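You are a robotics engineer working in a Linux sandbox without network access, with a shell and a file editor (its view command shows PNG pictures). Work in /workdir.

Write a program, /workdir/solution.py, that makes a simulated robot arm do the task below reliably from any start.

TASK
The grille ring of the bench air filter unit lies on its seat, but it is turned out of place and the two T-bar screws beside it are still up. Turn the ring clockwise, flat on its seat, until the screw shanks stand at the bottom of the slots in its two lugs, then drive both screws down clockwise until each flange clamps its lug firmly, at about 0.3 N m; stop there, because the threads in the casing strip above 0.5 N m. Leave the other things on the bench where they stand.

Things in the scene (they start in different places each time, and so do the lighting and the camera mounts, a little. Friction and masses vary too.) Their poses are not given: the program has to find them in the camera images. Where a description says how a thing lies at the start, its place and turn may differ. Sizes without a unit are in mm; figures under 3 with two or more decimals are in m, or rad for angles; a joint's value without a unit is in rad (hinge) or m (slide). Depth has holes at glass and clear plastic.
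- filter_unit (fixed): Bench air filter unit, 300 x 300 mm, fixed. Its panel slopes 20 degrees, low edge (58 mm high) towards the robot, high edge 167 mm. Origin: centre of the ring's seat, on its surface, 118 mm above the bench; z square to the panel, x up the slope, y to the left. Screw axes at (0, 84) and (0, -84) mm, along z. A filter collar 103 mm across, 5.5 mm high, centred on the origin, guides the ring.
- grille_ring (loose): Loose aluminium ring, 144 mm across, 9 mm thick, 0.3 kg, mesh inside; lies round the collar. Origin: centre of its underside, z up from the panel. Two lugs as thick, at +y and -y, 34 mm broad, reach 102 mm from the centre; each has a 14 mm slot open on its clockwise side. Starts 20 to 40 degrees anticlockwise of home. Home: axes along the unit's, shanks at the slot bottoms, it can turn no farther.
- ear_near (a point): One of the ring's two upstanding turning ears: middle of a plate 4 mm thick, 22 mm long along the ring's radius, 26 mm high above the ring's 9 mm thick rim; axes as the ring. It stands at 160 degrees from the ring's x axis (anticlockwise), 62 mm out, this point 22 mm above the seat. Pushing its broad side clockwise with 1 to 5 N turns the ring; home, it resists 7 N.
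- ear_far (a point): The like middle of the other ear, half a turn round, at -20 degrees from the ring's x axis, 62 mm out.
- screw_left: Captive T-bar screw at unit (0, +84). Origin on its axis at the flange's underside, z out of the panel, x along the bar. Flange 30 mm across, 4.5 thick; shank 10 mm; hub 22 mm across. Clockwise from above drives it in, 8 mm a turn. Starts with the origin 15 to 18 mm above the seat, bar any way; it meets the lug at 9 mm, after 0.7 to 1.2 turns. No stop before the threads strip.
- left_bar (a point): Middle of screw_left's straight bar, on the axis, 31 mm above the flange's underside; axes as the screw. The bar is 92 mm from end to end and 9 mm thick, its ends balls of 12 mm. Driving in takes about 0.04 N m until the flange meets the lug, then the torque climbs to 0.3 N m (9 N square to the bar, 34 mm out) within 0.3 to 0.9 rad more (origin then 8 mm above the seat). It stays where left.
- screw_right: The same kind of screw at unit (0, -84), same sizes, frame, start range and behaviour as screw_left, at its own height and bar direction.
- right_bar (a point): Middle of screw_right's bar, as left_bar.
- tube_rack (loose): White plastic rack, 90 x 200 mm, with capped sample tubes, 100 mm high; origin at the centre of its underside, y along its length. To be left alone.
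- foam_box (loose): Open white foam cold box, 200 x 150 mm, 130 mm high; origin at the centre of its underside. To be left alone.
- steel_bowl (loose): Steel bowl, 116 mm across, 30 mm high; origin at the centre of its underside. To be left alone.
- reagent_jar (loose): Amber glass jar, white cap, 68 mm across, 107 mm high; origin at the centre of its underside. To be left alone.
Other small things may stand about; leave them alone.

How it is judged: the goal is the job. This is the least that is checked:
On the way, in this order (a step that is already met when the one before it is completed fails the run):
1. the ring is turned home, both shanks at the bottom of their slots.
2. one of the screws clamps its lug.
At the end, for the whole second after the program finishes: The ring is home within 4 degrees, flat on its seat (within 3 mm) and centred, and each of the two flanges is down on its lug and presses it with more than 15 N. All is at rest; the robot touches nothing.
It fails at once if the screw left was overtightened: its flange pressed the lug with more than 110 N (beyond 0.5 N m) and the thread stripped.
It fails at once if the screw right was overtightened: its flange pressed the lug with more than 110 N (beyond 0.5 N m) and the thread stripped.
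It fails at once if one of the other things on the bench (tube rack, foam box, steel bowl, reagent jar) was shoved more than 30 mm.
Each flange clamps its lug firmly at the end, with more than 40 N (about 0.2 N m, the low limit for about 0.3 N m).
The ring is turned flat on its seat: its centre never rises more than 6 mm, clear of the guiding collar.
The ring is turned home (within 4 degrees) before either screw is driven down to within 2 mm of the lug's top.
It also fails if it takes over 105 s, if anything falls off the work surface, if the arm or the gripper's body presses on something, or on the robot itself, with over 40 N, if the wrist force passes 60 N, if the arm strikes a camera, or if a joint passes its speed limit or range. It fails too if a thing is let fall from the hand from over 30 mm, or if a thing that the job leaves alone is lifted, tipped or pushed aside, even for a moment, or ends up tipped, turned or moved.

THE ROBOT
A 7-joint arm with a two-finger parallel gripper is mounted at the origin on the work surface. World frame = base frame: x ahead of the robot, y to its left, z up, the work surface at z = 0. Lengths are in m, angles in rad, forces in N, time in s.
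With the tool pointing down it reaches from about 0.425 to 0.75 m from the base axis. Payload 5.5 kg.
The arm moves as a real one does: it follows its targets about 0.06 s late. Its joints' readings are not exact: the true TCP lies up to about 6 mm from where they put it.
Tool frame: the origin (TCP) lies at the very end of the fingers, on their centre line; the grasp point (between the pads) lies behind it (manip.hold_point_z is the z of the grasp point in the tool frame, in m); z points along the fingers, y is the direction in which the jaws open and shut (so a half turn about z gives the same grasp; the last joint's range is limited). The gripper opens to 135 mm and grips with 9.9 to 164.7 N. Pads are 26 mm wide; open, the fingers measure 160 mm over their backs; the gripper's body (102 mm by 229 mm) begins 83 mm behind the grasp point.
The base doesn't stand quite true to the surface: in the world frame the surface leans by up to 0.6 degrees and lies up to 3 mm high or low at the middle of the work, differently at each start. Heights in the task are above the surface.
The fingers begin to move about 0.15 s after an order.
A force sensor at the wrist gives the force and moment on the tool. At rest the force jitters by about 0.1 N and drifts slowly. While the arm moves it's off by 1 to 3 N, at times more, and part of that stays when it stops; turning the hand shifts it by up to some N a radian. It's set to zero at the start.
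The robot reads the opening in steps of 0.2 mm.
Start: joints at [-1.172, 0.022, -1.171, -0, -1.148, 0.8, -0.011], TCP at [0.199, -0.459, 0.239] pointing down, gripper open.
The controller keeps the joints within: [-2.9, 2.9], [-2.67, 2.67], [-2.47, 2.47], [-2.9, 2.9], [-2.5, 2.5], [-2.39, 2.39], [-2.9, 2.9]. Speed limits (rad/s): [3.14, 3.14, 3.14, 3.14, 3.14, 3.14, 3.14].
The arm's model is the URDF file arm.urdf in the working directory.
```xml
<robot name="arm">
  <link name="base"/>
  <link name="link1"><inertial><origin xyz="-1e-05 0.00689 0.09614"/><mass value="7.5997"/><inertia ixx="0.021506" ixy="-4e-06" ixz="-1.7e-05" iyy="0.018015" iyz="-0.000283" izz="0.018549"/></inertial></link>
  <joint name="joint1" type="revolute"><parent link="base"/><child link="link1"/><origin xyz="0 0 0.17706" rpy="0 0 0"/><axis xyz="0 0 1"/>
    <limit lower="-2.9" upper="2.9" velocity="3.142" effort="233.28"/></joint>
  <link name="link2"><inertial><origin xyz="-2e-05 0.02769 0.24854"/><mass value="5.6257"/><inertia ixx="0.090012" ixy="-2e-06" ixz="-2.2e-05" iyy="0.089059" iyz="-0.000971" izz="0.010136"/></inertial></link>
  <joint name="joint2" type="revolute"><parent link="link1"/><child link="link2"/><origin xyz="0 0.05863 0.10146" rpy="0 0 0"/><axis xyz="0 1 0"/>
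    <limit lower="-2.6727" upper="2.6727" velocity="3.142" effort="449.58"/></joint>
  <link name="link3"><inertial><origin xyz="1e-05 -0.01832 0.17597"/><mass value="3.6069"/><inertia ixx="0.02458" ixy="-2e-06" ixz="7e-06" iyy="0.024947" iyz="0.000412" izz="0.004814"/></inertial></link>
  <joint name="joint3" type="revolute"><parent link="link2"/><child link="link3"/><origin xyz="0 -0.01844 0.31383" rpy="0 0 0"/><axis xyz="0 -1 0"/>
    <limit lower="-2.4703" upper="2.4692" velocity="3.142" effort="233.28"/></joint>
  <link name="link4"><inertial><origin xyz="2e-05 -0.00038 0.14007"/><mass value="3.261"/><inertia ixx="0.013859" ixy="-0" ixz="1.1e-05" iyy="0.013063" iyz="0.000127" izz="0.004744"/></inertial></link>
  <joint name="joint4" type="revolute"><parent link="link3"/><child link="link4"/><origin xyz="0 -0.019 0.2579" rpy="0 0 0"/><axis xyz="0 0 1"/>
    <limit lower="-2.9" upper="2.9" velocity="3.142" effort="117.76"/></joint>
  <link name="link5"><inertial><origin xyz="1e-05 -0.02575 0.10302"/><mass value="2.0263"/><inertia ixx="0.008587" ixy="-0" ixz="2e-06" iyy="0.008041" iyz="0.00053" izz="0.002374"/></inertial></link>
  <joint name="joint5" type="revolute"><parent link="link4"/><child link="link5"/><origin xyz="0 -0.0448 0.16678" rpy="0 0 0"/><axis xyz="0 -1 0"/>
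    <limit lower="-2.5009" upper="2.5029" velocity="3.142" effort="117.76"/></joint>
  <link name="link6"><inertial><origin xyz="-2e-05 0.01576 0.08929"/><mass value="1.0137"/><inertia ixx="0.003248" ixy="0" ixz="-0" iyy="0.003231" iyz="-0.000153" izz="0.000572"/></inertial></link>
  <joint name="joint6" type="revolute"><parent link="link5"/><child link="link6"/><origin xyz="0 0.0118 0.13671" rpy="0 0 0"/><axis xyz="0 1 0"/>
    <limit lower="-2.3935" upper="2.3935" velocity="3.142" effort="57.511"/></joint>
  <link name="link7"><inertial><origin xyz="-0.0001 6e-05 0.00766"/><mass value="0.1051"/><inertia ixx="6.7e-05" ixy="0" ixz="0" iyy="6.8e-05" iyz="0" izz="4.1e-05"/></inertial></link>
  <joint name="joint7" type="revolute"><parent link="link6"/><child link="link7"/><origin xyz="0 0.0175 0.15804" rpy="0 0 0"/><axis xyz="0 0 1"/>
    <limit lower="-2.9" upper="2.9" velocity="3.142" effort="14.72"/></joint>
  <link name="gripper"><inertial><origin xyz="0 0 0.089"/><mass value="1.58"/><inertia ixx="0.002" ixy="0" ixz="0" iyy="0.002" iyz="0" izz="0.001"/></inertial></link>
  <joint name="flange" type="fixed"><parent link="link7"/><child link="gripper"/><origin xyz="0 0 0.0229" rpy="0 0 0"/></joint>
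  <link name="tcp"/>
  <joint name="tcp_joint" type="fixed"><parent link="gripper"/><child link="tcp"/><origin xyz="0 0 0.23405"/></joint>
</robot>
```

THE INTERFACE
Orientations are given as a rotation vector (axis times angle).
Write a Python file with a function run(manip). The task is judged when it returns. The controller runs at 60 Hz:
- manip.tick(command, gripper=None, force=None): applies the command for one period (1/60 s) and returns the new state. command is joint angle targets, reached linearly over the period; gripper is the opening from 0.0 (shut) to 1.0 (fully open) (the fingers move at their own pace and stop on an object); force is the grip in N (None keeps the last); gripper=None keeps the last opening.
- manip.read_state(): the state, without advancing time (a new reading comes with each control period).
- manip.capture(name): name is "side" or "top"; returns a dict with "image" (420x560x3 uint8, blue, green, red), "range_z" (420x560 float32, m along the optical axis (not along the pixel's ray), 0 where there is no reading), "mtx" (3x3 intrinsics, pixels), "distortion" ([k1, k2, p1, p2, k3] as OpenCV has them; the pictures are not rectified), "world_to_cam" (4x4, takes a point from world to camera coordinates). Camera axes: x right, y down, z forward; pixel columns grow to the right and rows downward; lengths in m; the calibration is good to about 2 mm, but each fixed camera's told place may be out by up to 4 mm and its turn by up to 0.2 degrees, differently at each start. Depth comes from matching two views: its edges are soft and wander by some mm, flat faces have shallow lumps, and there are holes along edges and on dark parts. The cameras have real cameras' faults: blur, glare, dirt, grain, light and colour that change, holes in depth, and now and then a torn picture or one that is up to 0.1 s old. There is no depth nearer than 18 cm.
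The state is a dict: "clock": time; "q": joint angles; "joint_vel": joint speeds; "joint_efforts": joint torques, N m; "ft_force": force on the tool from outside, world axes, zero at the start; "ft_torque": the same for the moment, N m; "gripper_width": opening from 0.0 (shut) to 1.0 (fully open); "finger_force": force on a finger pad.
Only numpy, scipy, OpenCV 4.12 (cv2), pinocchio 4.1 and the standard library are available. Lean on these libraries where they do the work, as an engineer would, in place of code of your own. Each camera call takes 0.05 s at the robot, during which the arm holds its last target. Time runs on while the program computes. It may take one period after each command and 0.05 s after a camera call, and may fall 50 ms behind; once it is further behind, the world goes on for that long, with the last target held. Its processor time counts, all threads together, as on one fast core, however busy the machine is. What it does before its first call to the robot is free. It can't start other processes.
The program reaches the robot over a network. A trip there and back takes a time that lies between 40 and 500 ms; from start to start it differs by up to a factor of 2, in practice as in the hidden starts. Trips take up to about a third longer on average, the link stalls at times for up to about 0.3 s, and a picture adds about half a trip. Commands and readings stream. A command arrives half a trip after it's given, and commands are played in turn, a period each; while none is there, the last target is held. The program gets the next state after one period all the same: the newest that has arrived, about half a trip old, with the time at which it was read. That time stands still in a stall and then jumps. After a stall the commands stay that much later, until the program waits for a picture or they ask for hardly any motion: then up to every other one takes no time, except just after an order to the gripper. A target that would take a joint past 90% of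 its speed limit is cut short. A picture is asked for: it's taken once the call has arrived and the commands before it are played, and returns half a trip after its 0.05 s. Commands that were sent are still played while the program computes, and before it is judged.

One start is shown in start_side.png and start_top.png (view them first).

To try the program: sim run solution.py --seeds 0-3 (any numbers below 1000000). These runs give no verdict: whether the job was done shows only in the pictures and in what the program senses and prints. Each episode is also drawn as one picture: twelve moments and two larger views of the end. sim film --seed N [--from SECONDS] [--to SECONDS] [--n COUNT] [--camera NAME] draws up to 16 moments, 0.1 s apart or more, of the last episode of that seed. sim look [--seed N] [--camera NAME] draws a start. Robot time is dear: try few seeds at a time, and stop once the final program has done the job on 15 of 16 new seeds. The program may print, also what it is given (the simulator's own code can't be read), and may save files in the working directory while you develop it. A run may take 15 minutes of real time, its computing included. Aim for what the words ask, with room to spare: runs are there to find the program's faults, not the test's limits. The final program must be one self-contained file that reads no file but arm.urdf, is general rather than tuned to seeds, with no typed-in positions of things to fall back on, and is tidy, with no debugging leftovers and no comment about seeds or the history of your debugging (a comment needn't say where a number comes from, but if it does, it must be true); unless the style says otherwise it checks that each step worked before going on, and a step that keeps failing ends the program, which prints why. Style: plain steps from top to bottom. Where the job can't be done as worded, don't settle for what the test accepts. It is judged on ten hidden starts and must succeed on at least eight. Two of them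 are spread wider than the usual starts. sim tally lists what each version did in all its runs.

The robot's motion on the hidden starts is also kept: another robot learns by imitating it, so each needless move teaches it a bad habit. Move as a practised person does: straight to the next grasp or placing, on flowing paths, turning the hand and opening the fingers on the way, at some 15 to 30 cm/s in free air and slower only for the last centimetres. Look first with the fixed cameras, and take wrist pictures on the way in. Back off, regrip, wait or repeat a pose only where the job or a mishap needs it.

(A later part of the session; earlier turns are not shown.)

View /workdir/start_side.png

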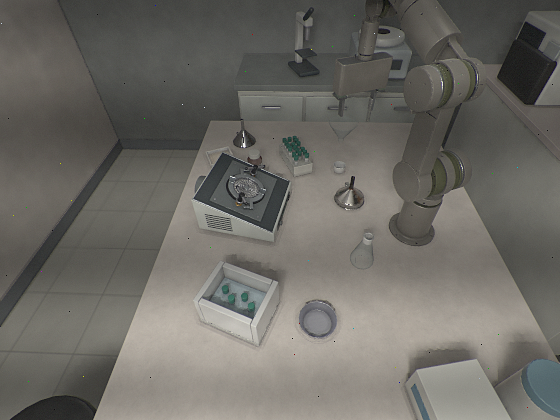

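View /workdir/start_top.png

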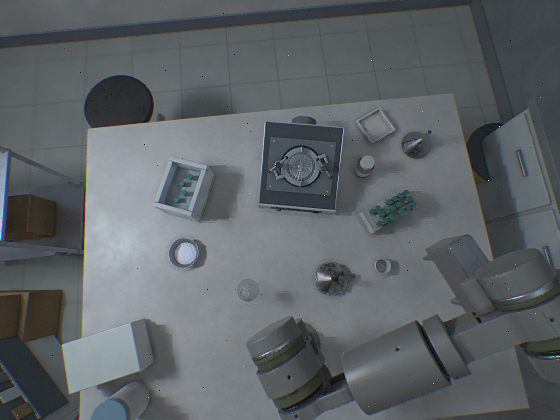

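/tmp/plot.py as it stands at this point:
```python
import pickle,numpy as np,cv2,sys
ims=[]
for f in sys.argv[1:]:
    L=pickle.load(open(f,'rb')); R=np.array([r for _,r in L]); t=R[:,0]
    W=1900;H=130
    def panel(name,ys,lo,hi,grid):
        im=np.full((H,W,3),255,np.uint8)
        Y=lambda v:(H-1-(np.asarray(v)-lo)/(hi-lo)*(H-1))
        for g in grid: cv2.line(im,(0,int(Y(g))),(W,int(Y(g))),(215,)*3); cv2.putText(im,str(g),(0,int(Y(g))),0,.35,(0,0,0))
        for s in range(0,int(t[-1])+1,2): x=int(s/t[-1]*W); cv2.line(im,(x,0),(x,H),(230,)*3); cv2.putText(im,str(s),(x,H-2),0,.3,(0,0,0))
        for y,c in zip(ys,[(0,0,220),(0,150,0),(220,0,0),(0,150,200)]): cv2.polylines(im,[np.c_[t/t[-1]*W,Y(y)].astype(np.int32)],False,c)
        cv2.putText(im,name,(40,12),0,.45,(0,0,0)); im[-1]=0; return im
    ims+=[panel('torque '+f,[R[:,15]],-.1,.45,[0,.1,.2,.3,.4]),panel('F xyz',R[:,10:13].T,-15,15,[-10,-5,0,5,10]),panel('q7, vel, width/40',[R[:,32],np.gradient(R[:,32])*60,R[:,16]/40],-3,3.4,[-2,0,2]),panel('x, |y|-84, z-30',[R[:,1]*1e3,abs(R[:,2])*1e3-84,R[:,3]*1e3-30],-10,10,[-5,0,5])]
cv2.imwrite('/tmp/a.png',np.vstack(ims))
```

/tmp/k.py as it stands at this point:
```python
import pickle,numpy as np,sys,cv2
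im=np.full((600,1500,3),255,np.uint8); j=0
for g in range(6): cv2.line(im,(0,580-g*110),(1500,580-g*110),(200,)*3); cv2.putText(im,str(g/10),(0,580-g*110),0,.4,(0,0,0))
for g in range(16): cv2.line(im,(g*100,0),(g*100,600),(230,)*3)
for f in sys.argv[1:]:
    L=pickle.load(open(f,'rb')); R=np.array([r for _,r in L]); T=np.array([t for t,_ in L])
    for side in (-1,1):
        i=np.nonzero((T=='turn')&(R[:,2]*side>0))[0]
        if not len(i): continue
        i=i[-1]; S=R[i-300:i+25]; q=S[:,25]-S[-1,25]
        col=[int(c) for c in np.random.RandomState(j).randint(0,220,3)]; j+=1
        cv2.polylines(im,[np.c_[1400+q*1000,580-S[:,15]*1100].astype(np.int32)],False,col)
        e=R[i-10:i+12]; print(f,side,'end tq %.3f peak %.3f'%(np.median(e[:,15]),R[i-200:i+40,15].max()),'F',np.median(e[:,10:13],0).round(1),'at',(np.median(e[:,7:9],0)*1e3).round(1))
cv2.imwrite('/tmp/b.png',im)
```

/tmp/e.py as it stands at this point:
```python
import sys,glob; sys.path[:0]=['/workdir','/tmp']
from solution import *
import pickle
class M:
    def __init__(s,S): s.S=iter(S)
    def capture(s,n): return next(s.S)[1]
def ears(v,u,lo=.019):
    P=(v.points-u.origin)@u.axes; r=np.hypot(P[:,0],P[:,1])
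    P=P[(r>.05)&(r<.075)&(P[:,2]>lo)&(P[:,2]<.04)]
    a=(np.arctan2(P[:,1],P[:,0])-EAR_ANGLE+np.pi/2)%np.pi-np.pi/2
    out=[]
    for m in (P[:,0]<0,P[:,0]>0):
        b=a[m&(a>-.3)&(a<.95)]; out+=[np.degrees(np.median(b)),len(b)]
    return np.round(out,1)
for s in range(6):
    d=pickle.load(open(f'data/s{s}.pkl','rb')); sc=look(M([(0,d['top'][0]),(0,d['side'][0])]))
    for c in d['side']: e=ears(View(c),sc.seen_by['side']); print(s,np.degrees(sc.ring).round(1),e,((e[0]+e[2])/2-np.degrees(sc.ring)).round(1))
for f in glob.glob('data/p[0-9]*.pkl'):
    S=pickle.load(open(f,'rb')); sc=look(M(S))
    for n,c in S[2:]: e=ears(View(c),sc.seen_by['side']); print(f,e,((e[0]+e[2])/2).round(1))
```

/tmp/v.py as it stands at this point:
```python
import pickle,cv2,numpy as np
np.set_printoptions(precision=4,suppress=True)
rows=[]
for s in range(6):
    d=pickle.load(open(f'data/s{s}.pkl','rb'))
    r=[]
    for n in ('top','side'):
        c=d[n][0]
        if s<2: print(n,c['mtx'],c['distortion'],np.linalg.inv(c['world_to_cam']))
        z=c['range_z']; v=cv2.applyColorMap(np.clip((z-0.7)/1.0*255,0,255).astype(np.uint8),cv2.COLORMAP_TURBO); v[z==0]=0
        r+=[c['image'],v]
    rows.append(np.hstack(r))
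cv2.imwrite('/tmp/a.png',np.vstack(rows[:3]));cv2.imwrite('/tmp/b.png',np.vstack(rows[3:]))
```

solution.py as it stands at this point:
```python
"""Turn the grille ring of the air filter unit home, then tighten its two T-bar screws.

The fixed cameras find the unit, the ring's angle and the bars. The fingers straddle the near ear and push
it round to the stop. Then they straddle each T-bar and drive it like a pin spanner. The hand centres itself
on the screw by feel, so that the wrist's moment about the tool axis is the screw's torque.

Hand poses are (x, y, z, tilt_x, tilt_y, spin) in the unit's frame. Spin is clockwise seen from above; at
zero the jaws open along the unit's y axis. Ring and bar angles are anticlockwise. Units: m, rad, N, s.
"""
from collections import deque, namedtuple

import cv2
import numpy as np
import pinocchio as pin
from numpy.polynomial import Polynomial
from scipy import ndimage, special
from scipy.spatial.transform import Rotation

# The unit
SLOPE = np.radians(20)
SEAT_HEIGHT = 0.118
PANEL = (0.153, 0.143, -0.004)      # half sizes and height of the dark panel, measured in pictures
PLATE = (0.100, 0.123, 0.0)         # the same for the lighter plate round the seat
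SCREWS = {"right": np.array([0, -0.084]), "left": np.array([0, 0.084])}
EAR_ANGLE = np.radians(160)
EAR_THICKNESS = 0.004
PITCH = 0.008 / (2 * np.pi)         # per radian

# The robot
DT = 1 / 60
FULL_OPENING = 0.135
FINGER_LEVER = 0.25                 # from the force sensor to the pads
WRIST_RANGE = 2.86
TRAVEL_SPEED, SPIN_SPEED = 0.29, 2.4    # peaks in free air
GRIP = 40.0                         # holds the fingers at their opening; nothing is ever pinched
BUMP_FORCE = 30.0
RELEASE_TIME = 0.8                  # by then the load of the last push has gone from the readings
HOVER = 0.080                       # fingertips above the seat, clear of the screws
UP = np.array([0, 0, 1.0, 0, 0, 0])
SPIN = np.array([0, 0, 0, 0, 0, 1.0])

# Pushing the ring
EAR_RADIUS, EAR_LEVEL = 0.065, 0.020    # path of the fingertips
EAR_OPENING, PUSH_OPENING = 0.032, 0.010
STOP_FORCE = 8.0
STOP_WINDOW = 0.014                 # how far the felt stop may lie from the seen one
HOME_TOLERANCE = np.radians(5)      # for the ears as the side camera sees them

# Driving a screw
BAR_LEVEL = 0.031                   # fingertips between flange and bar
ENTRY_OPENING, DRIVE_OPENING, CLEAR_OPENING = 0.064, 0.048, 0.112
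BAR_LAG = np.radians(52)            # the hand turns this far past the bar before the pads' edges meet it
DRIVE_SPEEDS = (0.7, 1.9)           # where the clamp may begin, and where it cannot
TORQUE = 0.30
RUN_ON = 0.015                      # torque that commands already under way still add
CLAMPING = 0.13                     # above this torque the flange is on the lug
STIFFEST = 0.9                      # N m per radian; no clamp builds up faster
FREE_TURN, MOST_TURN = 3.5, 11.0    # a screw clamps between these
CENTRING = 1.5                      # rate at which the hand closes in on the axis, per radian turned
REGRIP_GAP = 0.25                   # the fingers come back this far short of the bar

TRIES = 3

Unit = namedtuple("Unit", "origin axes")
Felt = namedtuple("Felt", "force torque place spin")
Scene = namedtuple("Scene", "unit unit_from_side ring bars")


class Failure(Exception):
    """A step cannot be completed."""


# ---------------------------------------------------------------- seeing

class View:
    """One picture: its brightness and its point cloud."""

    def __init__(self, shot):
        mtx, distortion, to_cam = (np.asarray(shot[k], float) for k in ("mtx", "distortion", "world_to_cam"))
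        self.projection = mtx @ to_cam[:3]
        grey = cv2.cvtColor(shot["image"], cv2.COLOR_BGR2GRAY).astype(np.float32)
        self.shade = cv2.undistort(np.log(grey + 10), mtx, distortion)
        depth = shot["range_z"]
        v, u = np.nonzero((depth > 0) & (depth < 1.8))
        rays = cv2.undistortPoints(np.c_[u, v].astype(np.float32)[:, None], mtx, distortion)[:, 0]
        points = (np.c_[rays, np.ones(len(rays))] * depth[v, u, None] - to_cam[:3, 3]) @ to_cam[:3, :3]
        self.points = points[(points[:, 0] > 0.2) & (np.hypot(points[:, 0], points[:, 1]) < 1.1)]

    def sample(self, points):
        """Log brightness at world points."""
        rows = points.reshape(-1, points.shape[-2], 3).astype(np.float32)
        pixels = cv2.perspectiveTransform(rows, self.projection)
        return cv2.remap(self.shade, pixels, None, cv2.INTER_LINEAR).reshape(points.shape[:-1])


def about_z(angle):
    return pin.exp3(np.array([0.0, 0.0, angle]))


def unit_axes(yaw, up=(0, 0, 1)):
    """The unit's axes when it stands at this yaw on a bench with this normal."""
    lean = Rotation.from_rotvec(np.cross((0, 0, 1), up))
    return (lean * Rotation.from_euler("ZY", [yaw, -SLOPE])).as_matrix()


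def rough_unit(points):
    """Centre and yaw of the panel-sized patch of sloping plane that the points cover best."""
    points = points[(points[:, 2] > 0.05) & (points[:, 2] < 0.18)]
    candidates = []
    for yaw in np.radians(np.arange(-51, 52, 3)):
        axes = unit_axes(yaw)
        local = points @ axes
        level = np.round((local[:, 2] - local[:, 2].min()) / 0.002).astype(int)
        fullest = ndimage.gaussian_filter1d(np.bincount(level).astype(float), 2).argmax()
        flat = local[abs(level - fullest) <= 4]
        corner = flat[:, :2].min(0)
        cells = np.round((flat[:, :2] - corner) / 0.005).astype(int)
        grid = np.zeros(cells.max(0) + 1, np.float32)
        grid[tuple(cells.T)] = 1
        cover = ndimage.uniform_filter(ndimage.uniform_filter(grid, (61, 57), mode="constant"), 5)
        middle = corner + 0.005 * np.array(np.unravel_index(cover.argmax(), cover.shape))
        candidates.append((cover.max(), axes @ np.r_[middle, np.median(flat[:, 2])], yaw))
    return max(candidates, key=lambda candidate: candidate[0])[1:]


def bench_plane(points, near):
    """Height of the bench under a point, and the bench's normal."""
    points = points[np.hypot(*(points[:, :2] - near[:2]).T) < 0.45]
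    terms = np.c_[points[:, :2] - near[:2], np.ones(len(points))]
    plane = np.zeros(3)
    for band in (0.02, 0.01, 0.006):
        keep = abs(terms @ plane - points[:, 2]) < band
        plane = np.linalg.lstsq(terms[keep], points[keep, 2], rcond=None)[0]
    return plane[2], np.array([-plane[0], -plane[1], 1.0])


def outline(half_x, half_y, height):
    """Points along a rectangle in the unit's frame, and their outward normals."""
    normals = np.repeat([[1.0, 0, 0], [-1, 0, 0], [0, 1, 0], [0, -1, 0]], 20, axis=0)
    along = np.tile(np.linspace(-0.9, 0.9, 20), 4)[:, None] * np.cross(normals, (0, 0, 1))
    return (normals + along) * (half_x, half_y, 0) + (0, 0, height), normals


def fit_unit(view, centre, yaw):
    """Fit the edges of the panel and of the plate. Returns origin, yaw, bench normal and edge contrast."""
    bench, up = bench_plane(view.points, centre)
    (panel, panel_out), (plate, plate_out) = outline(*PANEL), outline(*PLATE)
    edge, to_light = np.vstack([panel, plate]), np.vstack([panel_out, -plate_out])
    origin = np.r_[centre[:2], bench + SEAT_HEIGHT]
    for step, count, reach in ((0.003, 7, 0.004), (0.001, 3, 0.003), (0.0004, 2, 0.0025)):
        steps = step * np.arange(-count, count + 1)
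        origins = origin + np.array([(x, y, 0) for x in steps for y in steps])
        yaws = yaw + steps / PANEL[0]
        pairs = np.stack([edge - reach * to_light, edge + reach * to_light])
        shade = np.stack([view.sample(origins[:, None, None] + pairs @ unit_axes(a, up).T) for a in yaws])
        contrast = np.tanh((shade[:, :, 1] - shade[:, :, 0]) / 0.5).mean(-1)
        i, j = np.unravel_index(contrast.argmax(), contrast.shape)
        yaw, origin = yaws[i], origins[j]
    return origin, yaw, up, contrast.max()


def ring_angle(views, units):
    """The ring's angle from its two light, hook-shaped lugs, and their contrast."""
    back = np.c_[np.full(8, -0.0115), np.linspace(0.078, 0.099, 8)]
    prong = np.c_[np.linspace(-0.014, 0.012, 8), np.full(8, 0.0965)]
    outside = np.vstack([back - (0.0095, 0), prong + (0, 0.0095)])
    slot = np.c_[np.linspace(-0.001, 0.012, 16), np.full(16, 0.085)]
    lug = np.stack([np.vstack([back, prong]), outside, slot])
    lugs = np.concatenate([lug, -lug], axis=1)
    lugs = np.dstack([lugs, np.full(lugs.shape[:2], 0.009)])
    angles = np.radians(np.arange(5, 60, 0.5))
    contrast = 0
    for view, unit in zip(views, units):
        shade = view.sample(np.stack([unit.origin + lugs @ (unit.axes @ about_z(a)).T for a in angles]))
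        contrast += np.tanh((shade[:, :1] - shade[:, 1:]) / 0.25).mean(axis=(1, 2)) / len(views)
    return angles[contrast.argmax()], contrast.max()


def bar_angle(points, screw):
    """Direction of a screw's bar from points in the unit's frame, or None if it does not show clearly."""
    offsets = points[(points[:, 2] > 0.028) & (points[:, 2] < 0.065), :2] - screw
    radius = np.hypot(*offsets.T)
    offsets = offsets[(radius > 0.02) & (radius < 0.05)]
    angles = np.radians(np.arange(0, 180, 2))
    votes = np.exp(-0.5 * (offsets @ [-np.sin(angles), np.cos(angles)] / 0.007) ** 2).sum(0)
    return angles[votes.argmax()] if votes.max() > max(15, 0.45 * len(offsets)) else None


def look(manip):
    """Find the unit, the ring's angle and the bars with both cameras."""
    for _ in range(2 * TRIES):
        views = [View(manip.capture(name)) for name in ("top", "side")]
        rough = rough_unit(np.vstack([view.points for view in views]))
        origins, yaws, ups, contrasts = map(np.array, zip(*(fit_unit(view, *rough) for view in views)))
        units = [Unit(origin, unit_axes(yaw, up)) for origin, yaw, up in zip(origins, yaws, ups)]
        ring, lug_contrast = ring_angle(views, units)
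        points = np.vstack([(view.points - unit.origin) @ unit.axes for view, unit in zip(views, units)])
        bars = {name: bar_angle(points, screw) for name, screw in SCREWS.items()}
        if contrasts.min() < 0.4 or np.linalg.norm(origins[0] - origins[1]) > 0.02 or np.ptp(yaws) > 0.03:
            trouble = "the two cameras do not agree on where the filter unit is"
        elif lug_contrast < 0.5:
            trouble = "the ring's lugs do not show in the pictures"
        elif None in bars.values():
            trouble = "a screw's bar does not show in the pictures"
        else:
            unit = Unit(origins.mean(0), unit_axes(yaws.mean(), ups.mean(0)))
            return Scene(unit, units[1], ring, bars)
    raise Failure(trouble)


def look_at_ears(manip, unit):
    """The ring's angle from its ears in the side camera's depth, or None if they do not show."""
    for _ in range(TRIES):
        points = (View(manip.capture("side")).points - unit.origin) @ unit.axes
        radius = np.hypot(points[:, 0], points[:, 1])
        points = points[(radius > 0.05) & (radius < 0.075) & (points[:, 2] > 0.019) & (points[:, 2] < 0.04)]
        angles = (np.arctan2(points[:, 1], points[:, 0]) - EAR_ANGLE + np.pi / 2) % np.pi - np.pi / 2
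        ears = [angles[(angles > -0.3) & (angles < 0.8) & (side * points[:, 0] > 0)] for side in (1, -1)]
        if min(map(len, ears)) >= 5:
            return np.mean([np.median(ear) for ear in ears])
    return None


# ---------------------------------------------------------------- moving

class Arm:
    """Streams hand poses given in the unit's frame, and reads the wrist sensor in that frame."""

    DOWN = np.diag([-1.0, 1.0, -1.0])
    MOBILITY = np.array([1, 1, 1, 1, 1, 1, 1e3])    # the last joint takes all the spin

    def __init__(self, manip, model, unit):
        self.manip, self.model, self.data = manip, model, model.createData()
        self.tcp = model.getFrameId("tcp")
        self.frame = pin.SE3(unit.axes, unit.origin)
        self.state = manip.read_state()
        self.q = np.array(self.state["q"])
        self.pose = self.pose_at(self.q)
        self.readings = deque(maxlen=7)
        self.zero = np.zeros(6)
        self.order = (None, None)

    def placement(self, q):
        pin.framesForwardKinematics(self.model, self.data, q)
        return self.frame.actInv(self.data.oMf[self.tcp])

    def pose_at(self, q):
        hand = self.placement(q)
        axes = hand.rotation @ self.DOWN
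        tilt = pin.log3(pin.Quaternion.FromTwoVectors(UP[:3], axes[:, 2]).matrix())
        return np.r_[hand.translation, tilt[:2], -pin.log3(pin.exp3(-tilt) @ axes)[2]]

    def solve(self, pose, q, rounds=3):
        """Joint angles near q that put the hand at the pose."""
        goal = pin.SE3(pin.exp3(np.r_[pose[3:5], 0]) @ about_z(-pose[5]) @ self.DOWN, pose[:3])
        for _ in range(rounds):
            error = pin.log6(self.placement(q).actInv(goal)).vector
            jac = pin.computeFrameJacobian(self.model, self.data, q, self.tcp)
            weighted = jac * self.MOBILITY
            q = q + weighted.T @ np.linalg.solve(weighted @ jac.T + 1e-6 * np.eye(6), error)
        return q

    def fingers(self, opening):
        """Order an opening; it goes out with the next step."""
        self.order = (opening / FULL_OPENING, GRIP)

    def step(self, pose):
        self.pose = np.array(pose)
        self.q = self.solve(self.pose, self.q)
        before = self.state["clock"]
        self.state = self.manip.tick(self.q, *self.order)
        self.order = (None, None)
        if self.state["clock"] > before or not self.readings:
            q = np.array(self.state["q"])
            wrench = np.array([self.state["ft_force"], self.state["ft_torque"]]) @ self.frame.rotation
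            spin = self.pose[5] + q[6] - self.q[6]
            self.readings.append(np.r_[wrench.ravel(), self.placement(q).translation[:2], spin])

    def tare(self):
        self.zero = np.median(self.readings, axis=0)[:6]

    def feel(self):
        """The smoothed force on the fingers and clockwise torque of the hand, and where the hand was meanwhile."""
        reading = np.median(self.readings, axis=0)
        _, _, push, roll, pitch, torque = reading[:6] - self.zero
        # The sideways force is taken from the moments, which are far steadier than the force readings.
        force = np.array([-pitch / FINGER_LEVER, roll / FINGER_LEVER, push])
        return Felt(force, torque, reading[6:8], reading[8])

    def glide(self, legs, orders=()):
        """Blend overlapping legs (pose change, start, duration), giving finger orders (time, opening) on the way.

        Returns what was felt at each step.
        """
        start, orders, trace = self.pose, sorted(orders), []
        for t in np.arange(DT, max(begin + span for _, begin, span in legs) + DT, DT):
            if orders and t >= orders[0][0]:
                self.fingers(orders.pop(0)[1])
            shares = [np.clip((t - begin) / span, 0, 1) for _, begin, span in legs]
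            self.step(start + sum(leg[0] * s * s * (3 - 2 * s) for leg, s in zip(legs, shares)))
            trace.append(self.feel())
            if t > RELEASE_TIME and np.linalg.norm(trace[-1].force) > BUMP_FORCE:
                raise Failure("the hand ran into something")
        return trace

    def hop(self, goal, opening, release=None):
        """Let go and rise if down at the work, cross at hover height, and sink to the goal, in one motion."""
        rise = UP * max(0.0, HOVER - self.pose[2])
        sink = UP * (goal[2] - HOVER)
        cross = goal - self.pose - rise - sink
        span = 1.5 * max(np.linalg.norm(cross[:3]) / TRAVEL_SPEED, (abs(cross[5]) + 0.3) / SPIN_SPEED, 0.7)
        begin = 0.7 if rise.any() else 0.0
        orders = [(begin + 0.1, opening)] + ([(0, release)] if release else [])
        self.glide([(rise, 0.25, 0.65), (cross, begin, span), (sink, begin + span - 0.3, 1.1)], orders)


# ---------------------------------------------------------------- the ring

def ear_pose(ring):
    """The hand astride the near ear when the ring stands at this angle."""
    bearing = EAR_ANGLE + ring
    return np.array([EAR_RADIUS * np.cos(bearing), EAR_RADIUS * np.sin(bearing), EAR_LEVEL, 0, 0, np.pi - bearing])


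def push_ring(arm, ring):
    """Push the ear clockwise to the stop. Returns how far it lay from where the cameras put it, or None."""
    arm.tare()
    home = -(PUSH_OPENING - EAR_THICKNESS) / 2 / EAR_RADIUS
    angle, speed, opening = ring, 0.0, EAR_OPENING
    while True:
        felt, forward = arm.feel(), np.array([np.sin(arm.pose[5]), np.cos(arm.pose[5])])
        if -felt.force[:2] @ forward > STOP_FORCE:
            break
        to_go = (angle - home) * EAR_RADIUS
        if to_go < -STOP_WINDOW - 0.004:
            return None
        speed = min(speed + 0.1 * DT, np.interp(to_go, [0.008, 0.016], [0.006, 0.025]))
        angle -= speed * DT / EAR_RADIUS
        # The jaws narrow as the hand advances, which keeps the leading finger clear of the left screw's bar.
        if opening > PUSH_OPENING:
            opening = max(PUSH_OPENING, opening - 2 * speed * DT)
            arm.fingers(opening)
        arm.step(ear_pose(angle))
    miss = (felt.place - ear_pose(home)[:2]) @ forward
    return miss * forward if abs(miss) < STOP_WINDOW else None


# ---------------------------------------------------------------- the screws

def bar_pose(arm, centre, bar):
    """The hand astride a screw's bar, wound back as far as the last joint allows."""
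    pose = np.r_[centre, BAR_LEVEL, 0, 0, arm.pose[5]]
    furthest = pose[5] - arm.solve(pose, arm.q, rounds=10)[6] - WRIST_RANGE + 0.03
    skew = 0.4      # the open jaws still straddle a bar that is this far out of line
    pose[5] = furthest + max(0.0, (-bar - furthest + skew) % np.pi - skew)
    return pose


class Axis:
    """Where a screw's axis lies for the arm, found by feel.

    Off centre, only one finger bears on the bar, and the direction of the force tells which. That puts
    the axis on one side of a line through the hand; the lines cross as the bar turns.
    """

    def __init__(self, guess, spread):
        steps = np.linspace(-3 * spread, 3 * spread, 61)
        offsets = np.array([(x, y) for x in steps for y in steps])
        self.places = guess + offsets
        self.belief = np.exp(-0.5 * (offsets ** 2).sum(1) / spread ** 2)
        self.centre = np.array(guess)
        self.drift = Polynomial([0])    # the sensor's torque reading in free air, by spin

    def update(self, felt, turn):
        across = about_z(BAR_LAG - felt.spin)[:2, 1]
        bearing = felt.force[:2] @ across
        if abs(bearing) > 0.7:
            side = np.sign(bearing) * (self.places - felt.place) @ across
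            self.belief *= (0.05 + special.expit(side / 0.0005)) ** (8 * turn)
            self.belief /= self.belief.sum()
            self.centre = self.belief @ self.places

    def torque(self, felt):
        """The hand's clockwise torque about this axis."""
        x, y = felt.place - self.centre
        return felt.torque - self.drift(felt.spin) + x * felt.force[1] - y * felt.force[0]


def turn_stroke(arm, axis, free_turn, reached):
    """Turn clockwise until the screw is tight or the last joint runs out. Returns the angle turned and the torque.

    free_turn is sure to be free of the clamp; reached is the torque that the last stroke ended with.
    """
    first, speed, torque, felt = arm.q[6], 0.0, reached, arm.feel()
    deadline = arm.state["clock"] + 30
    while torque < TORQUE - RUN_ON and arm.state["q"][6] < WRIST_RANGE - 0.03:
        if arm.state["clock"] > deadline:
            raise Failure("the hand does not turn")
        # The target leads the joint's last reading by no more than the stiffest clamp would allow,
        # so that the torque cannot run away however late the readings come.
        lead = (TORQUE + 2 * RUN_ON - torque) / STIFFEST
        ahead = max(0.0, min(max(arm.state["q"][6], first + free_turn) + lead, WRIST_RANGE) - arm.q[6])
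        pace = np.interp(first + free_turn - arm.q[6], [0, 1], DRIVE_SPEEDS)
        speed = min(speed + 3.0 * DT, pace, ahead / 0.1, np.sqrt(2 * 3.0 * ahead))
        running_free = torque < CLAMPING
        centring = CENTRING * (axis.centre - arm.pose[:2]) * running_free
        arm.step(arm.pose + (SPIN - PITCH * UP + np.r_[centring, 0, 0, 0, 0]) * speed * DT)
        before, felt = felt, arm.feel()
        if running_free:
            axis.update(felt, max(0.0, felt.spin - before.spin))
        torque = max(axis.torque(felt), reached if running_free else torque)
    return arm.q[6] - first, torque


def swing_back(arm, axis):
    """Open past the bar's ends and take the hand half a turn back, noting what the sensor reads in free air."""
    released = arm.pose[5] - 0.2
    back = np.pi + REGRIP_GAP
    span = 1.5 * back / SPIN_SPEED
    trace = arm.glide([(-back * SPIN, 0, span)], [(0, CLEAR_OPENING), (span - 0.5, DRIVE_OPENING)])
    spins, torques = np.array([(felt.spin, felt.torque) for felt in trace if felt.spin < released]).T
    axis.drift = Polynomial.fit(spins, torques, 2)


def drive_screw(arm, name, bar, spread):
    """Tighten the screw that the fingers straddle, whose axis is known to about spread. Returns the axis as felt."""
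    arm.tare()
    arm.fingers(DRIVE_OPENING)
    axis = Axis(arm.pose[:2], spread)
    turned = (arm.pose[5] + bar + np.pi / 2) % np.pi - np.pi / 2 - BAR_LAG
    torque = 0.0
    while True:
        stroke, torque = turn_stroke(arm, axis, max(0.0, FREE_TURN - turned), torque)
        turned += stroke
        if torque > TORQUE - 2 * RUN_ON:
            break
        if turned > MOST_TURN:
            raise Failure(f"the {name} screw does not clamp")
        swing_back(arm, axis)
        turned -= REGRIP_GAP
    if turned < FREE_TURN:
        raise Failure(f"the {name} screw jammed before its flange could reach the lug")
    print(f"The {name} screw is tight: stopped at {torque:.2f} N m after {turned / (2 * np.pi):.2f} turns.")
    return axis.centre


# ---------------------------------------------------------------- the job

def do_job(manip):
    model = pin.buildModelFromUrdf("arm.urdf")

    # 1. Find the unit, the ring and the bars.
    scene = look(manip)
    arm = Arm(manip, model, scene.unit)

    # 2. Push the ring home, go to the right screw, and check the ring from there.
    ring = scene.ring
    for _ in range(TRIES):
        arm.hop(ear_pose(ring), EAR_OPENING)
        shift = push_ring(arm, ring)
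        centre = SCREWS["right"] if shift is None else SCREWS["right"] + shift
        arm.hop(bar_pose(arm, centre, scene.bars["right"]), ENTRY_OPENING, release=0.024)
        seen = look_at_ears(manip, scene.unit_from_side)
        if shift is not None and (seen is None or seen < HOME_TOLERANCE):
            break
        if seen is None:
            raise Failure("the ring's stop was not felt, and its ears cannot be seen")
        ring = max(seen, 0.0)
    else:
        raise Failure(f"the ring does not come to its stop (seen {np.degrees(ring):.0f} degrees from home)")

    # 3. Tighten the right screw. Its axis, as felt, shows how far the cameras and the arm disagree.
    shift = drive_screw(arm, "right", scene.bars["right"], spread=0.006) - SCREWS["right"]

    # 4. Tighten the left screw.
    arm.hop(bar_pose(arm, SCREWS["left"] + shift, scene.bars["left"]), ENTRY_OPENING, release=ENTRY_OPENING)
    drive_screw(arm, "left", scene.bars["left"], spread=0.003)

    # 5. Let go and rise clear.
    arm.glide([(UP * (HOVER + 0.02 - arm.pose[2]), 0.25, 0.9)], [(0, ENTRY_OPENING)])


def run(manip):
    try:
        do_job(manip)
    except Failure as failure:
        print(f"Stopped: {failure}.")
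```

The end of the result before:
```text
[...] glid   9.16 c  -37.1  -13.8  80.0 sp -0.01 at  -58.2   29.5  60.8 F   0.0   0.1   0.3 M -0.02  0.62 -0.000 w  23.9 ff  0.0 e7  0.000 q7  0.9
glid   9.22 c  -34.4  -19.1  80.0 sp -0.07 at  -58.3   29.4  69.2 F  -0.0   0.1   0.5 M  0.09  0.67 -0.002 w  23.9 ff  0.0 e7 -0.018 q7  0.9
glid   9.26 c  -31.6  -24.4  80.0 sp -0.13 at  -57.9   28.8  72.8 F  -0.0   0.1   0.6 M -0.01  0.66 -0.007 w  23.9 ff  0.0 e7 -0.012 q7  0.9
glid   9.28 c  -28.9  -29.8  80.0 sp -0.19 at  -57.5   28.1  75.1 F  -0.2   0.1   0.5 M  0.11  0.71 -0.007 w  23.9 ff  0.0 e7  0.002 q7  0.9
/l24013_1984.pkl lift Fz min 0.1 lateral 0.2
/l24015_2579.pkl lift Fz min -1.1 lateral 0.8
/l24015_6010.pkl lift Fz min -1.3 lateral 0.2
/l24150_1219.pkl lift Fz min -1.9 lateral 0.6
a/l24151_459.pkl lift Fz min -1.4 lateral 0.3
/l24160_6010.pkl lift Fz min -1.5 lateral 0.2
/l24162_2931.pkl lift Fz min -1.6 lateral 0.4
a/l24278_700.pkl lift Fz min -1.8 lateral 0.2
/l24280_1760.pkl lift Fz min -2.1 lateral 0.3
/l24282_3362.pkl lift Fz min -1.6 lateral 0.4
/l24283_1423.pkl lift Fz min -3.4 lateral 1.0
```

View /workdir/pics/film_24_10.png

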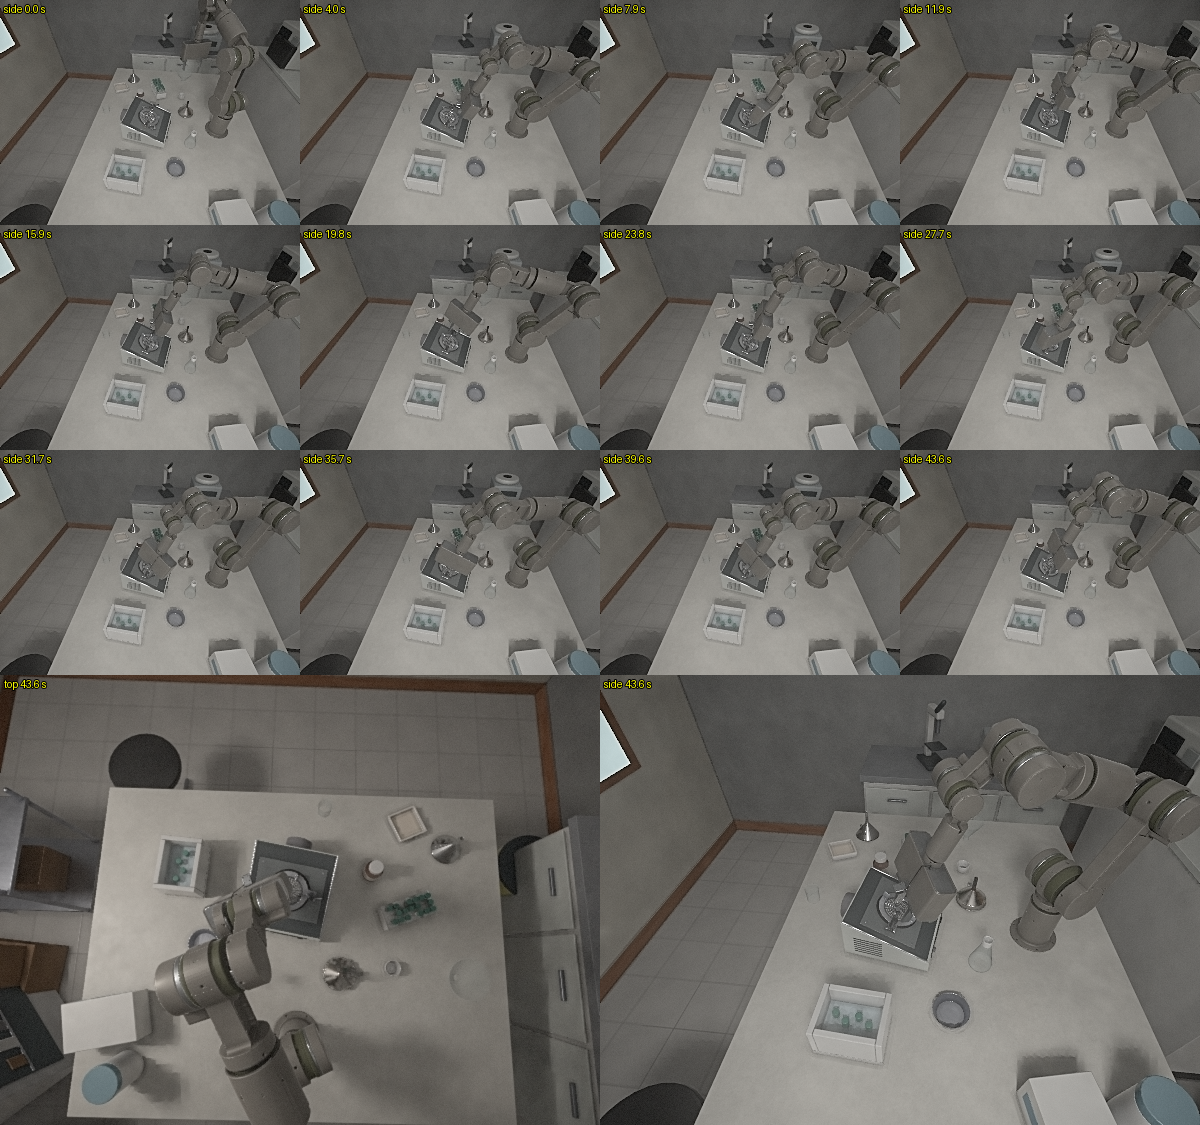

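```bash
cd /workdir; python3 - <<'E'
s=open('solution.py').read()
def rep(a,b):
    global s
    assert s.count(a)==1,a
    s=s.replace(a,b)
a=s.index('    def hop('); b=s.index('\n\n# ---------------------------------------------------------------- the ring')
s=s[:a]+'''    def hop(self, goal, opening, release=None):
        """Cross at hover height and sink to the goal in one motion; with a release opening, first let go and rise."""
        legs, orders, begin = [], [], 0.0
        if release is not None:
            # Pushing leaves the target ahead of the hand, which would spring forward on letting go.
            unwind = np.r_[self.feel().place - self.pose[:2], 0, 0, 0, 0]
            legs = [(unwind, 0, 0.25), (UP * (HOVER - self.pose[2]), 0.25, 0.65)]
            orders, begin = [(0, release)], 0.7
        sink = UP * (goal[2] - HOVER)
        cross = goal - self.pose - sink - sum(leg[0] for leg in legs)
        span = 1.5 * max(np.linalg.norm(cross[:3]) / TRAVEL_SPEED, (abs(cross[5]) + 0.3) / SPIN_SPEED, 0.7)
        legs += [(cross, begin, span), (sink, begin + span - 0.3, 1.1)]
        self.glide(legs, orders + [(begin + 0.1, opening)])
'''+s[b:]
rep("EAR_OPENING, PUSH_OPENING = 0.032, 0.010","EAR_OPENING, PUSH_OPENING, LEAVE_OPENING = 0.032, 0.010, 0.024")
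rep("release=0.024","release=LEAVE_OPENING")
rep('''    for _ in range(TRIES):
        arm.hop(ear_pose(ring), EAR_OPENING)
''','''    for attempt in range(TRIES):
        arm.hop(ear_pose(ring), EAR_OPENING, release=ENTRY_OPENING if attempt else None)
''')
rep("RUN_ON = 0.015                      # torque that commands already under way still add\n","TORQUE_BAND = 0.03                  # the turning slows as if to end this far above TORQUE\n")
rep("torque < TORQUE - RUN_ON and","torque < TORQUE and")
rep("TORQUE + 2 * RUN_ON - torque","TORQUE + TORQUE_BAND - torque")
rep("TORQUE - 2 * RUN_ON","TORQUE - TORQUE_BAND")
rep('''        if shift is not None and (seen is None or seen < HOME_TOLERANCE):
            break
''','''        if shift is not None and (seen is None or seen < HOME_TOLERANCE):
            print("The ring is home: stop felt, ears " + ("hidden." if seen is None else f"at {np.degrees(seen):.1f} degrees."))
            break
''')
open('solution.py','w').write(s)
E
cat > /tmp/m.py <<'E'
import sys,glob,pickle; sys.path[:0]=['/workdir']
from solution import *
seen=set(); pairs=[]
for f in sorted(glob.glob('data/p[0-9]*.pkl')):
    k=f.split('_')[1]
    if k not in seen: seen.add(k); S=pickle.load(open(f,'rb')); pairs.append((S[0][1],S[1][1]))
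for s in range(6):
    d=pickle.load(open(f'data/s{s}.pkl','rb')); pairs+=list(zip(d['top'],d['side']))[1:]
for p in pairs:
    V=[View(c) for c in p]; r=rough_unit(np.vstack([v.points for v in V])); o,y,u,c=map(np.array,zip(*(fit_unit(v,*r) for v in V)))
    U=[Unit(a,unit_axes(b,d)) for a,b,d in zip(o,y,u)]; P=np.vstack([(v.points-x.origin)@x.axes for v,x in zip(V,U)]); out=[]
    for sc in SCREWS.values():
        f=P[(P[:,2]>.028)&(P[:,2]<.065),:2]-sc; q=np.hypot(*f.T); f=f[(q>.02)&(q<.05)]; A=np.radians(np.arange(0,180,2)); v=np.exp(-.5*(f@[-np.sin(A),np.cos(A)]/.007)**2).sum(0); out+=[round(v.max()),round(v.max()/len(f),2)]
    print('rough %.0fmm %.1fdeg'%(1e3*abs(o[:,:2]-r[0][:2]).max(),np.degrees(abs(y-r[1]).max())),c.round(2),'diff %.0f %.3f'%(1e3*np.linalg.norm(o[0]-o[1]),np.ptp(y)),'lug %.2f'%ring_angle(V,U)[1],*out)
E
python3 /tmp/m.py; cat solution.py devtail.py > dev.py; sim run dev.py --seeds 10,12;  F=$(ls -t data/l[0-9]*.pkl | head -2); python3 /tmp/plot.py $F;  python3 /tmp/k.py $F
```

View /tmp/a.png

```text
rough 13mm 3.9deg [0.56 0.65] diff 10 0.003 lug 0.86 30 0.66 33 0.62
rough 7mm 4.0deg [0.69 0.7 ] diff 8 0.000 lug 0.96 35 0.77 44 0.94
rough 5mm 0.8deg [0.7  0.71] diff 7 0.001 lug 0.90 26 0.65 48 0.84
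rough 5mm 6.0deg [0.66 0.72] diff 2 0.003 lug 0.95 55 0.89 51 0.87
rough 6mm 3.5deg [0.72 0.7 ] diff 7 0.005 lug 0.97 42 0.92 51 0.81
rough 7mm 2.8deg [0.6 0.7] diff 2 0.003 lug 0.84 41 0.75 45 0.55
rough 8mm 2.5deg [0.72 0.74] diff 6 0.001 lug 0.88 31 0.66 60 0.86
rough 9mm 4.4deg [0.74 0.72] diff 6 0.001 lug 0.95 38 0.88 65 0.87
rough 6mm 4.7deg [0.59 0.71] diff 9 0.004 lug 0.90 40 0.88 50 0.79
rough 8mm 5.1deg [0.71 0.69] diff 3 0.000 lug 0.86 35 0.86 49 0.62
rough 7mm 4.9deg [0.69 0.6 ] diff 7 0.003 lug 0.82 32 0.8 49 0.63
rough 9mm 1.9deg [0.71 0.73] diff 9 0.000 lug 0.91 33 0.88 51 0.77
rough 5mm 1.1deg [0.68 0.7 ] diff 7 0.003 lug 0.96 31 0.77 45 0.87
rough 7mm 4.1deg [0.69 0.7 ] diff 7 0.003 lug 0.96 37 0.76 48 0.93
rough 9mm 3.9deg [0.56 0.65] diff 9 0.003 lug 0.87 36 0.69 42 0.59
rough 12mm 3.9deg [0.56 0.65] diff 10 0.003 lug 0.86 34 0.76 45 0.68
rough 7mm 3.5deg [0.73 0.7 ] diff 7 0.003 lug 0.97 29 0.94 50 0.76
rough 7mm 0.5deg [0.73 0.7 ] diff 8 0.005 lug 0.97 35 0.91 47 0.74
rough 3mm 0.7deg [0.69 0.71] diff 7 0.003 lug 0.90 27 0.58 53 0.91
rough 9mm 2.4deg [0.7  0.71] diff 7 0.005 lug 0.89 26 0.65 58 0.85
rough 5mm 0.1deg [0.66 0.73] diff 2 0.003 lug 0.94 44 0.91 59 0.89
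rough 7mm 6.1deg [0.66 0.71] diff 2 0.005 lug 0.95 50 0.9 59 0.87
rough 5mm 0.4deg [0.61 0.7 ] diff 2 0.000 lug 0.85 38 0.77 36 0.54
rough 3mm 0.4deg [0.6 0.7] diff 2 0.003 lug 0.85 39 0.74 42 0.59
seed 10: ran (43.97 s, 0.07 s of it while the program computed)
  peaks (forces smoothed over 0.04 s; joint_speed as a share of its limit): {'wrist_N': 19.19, 'joint_speed': 0.76}
  printed:
    unit [0.519 0.044 0.114] yaw -10 ring 37.5
    stop shift [-0.6 -1.3]
    ears -0.5
    The ring is home: stop felt, ears at -0.5 degrees.
    The right screw is tight: stopped at 0.30 N m after 0.88 turns.
    axis [-4.1 -0.1] hand off [0.2 2.4]
    The left screw is tight: stopped at 0.31 N m after 1.10 turns.
    axis [-2.7 -0.8] hand off [-0.5  0.4]
    log 24382_1423 3 shots
seed 12: ran (41.45 s, 0.07 s of it while the program computed)
  peaks (forces smoothed over 0.04 s; joint_speed as a share of its limit): {'wrist_N': 16.13, 'joint_speed': 0.77}
  printed:
    unit [0.575 0.141 0.117] yaw -9 ring 23.0
    stop shift [-1.2 -2.8]
    ears -1.6
    The ring is home: stop felt, ears at -1.6 degrees.
    The right screw is tight: stopped at 0.29 N m after 0.92 turns.
    axis [-6.  -2.1] hand off [-0.   1.3]
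    The left screw is tight: stopped at 0.30 N m after 0.92 turns.
    axis [-5.8 -2.7] hand off [-0.5 -0.6]
    log 24380_114 3 shots
seed 10 drawn, picture: /workdir/pics/film_26_10.png
seed 12 drawn, picture: /workdir/pics/film_26_12.png
2 run
data/l24382_1423.pkl -1 end tq 0.303 peak 0.323 F [ 5.7  6.1 -3.6] at [ -3.8 -81.6]
data/l24382_1423.pkl 1 end tq 0.294 peak 0.312 F [-9.6 -7.6 -2.8] at [-3.2 83.6]
data/l24380_114.pkl -1 end tq 0.265 peak 0.285 F [-3.8  4.8  9.5] at [ -6. -85.]
data/l24380_114.pkl 1 end tq 0.312 peak 0.338 F [ 5.   2.1 -2.7] at [-6.2 80.7]
```

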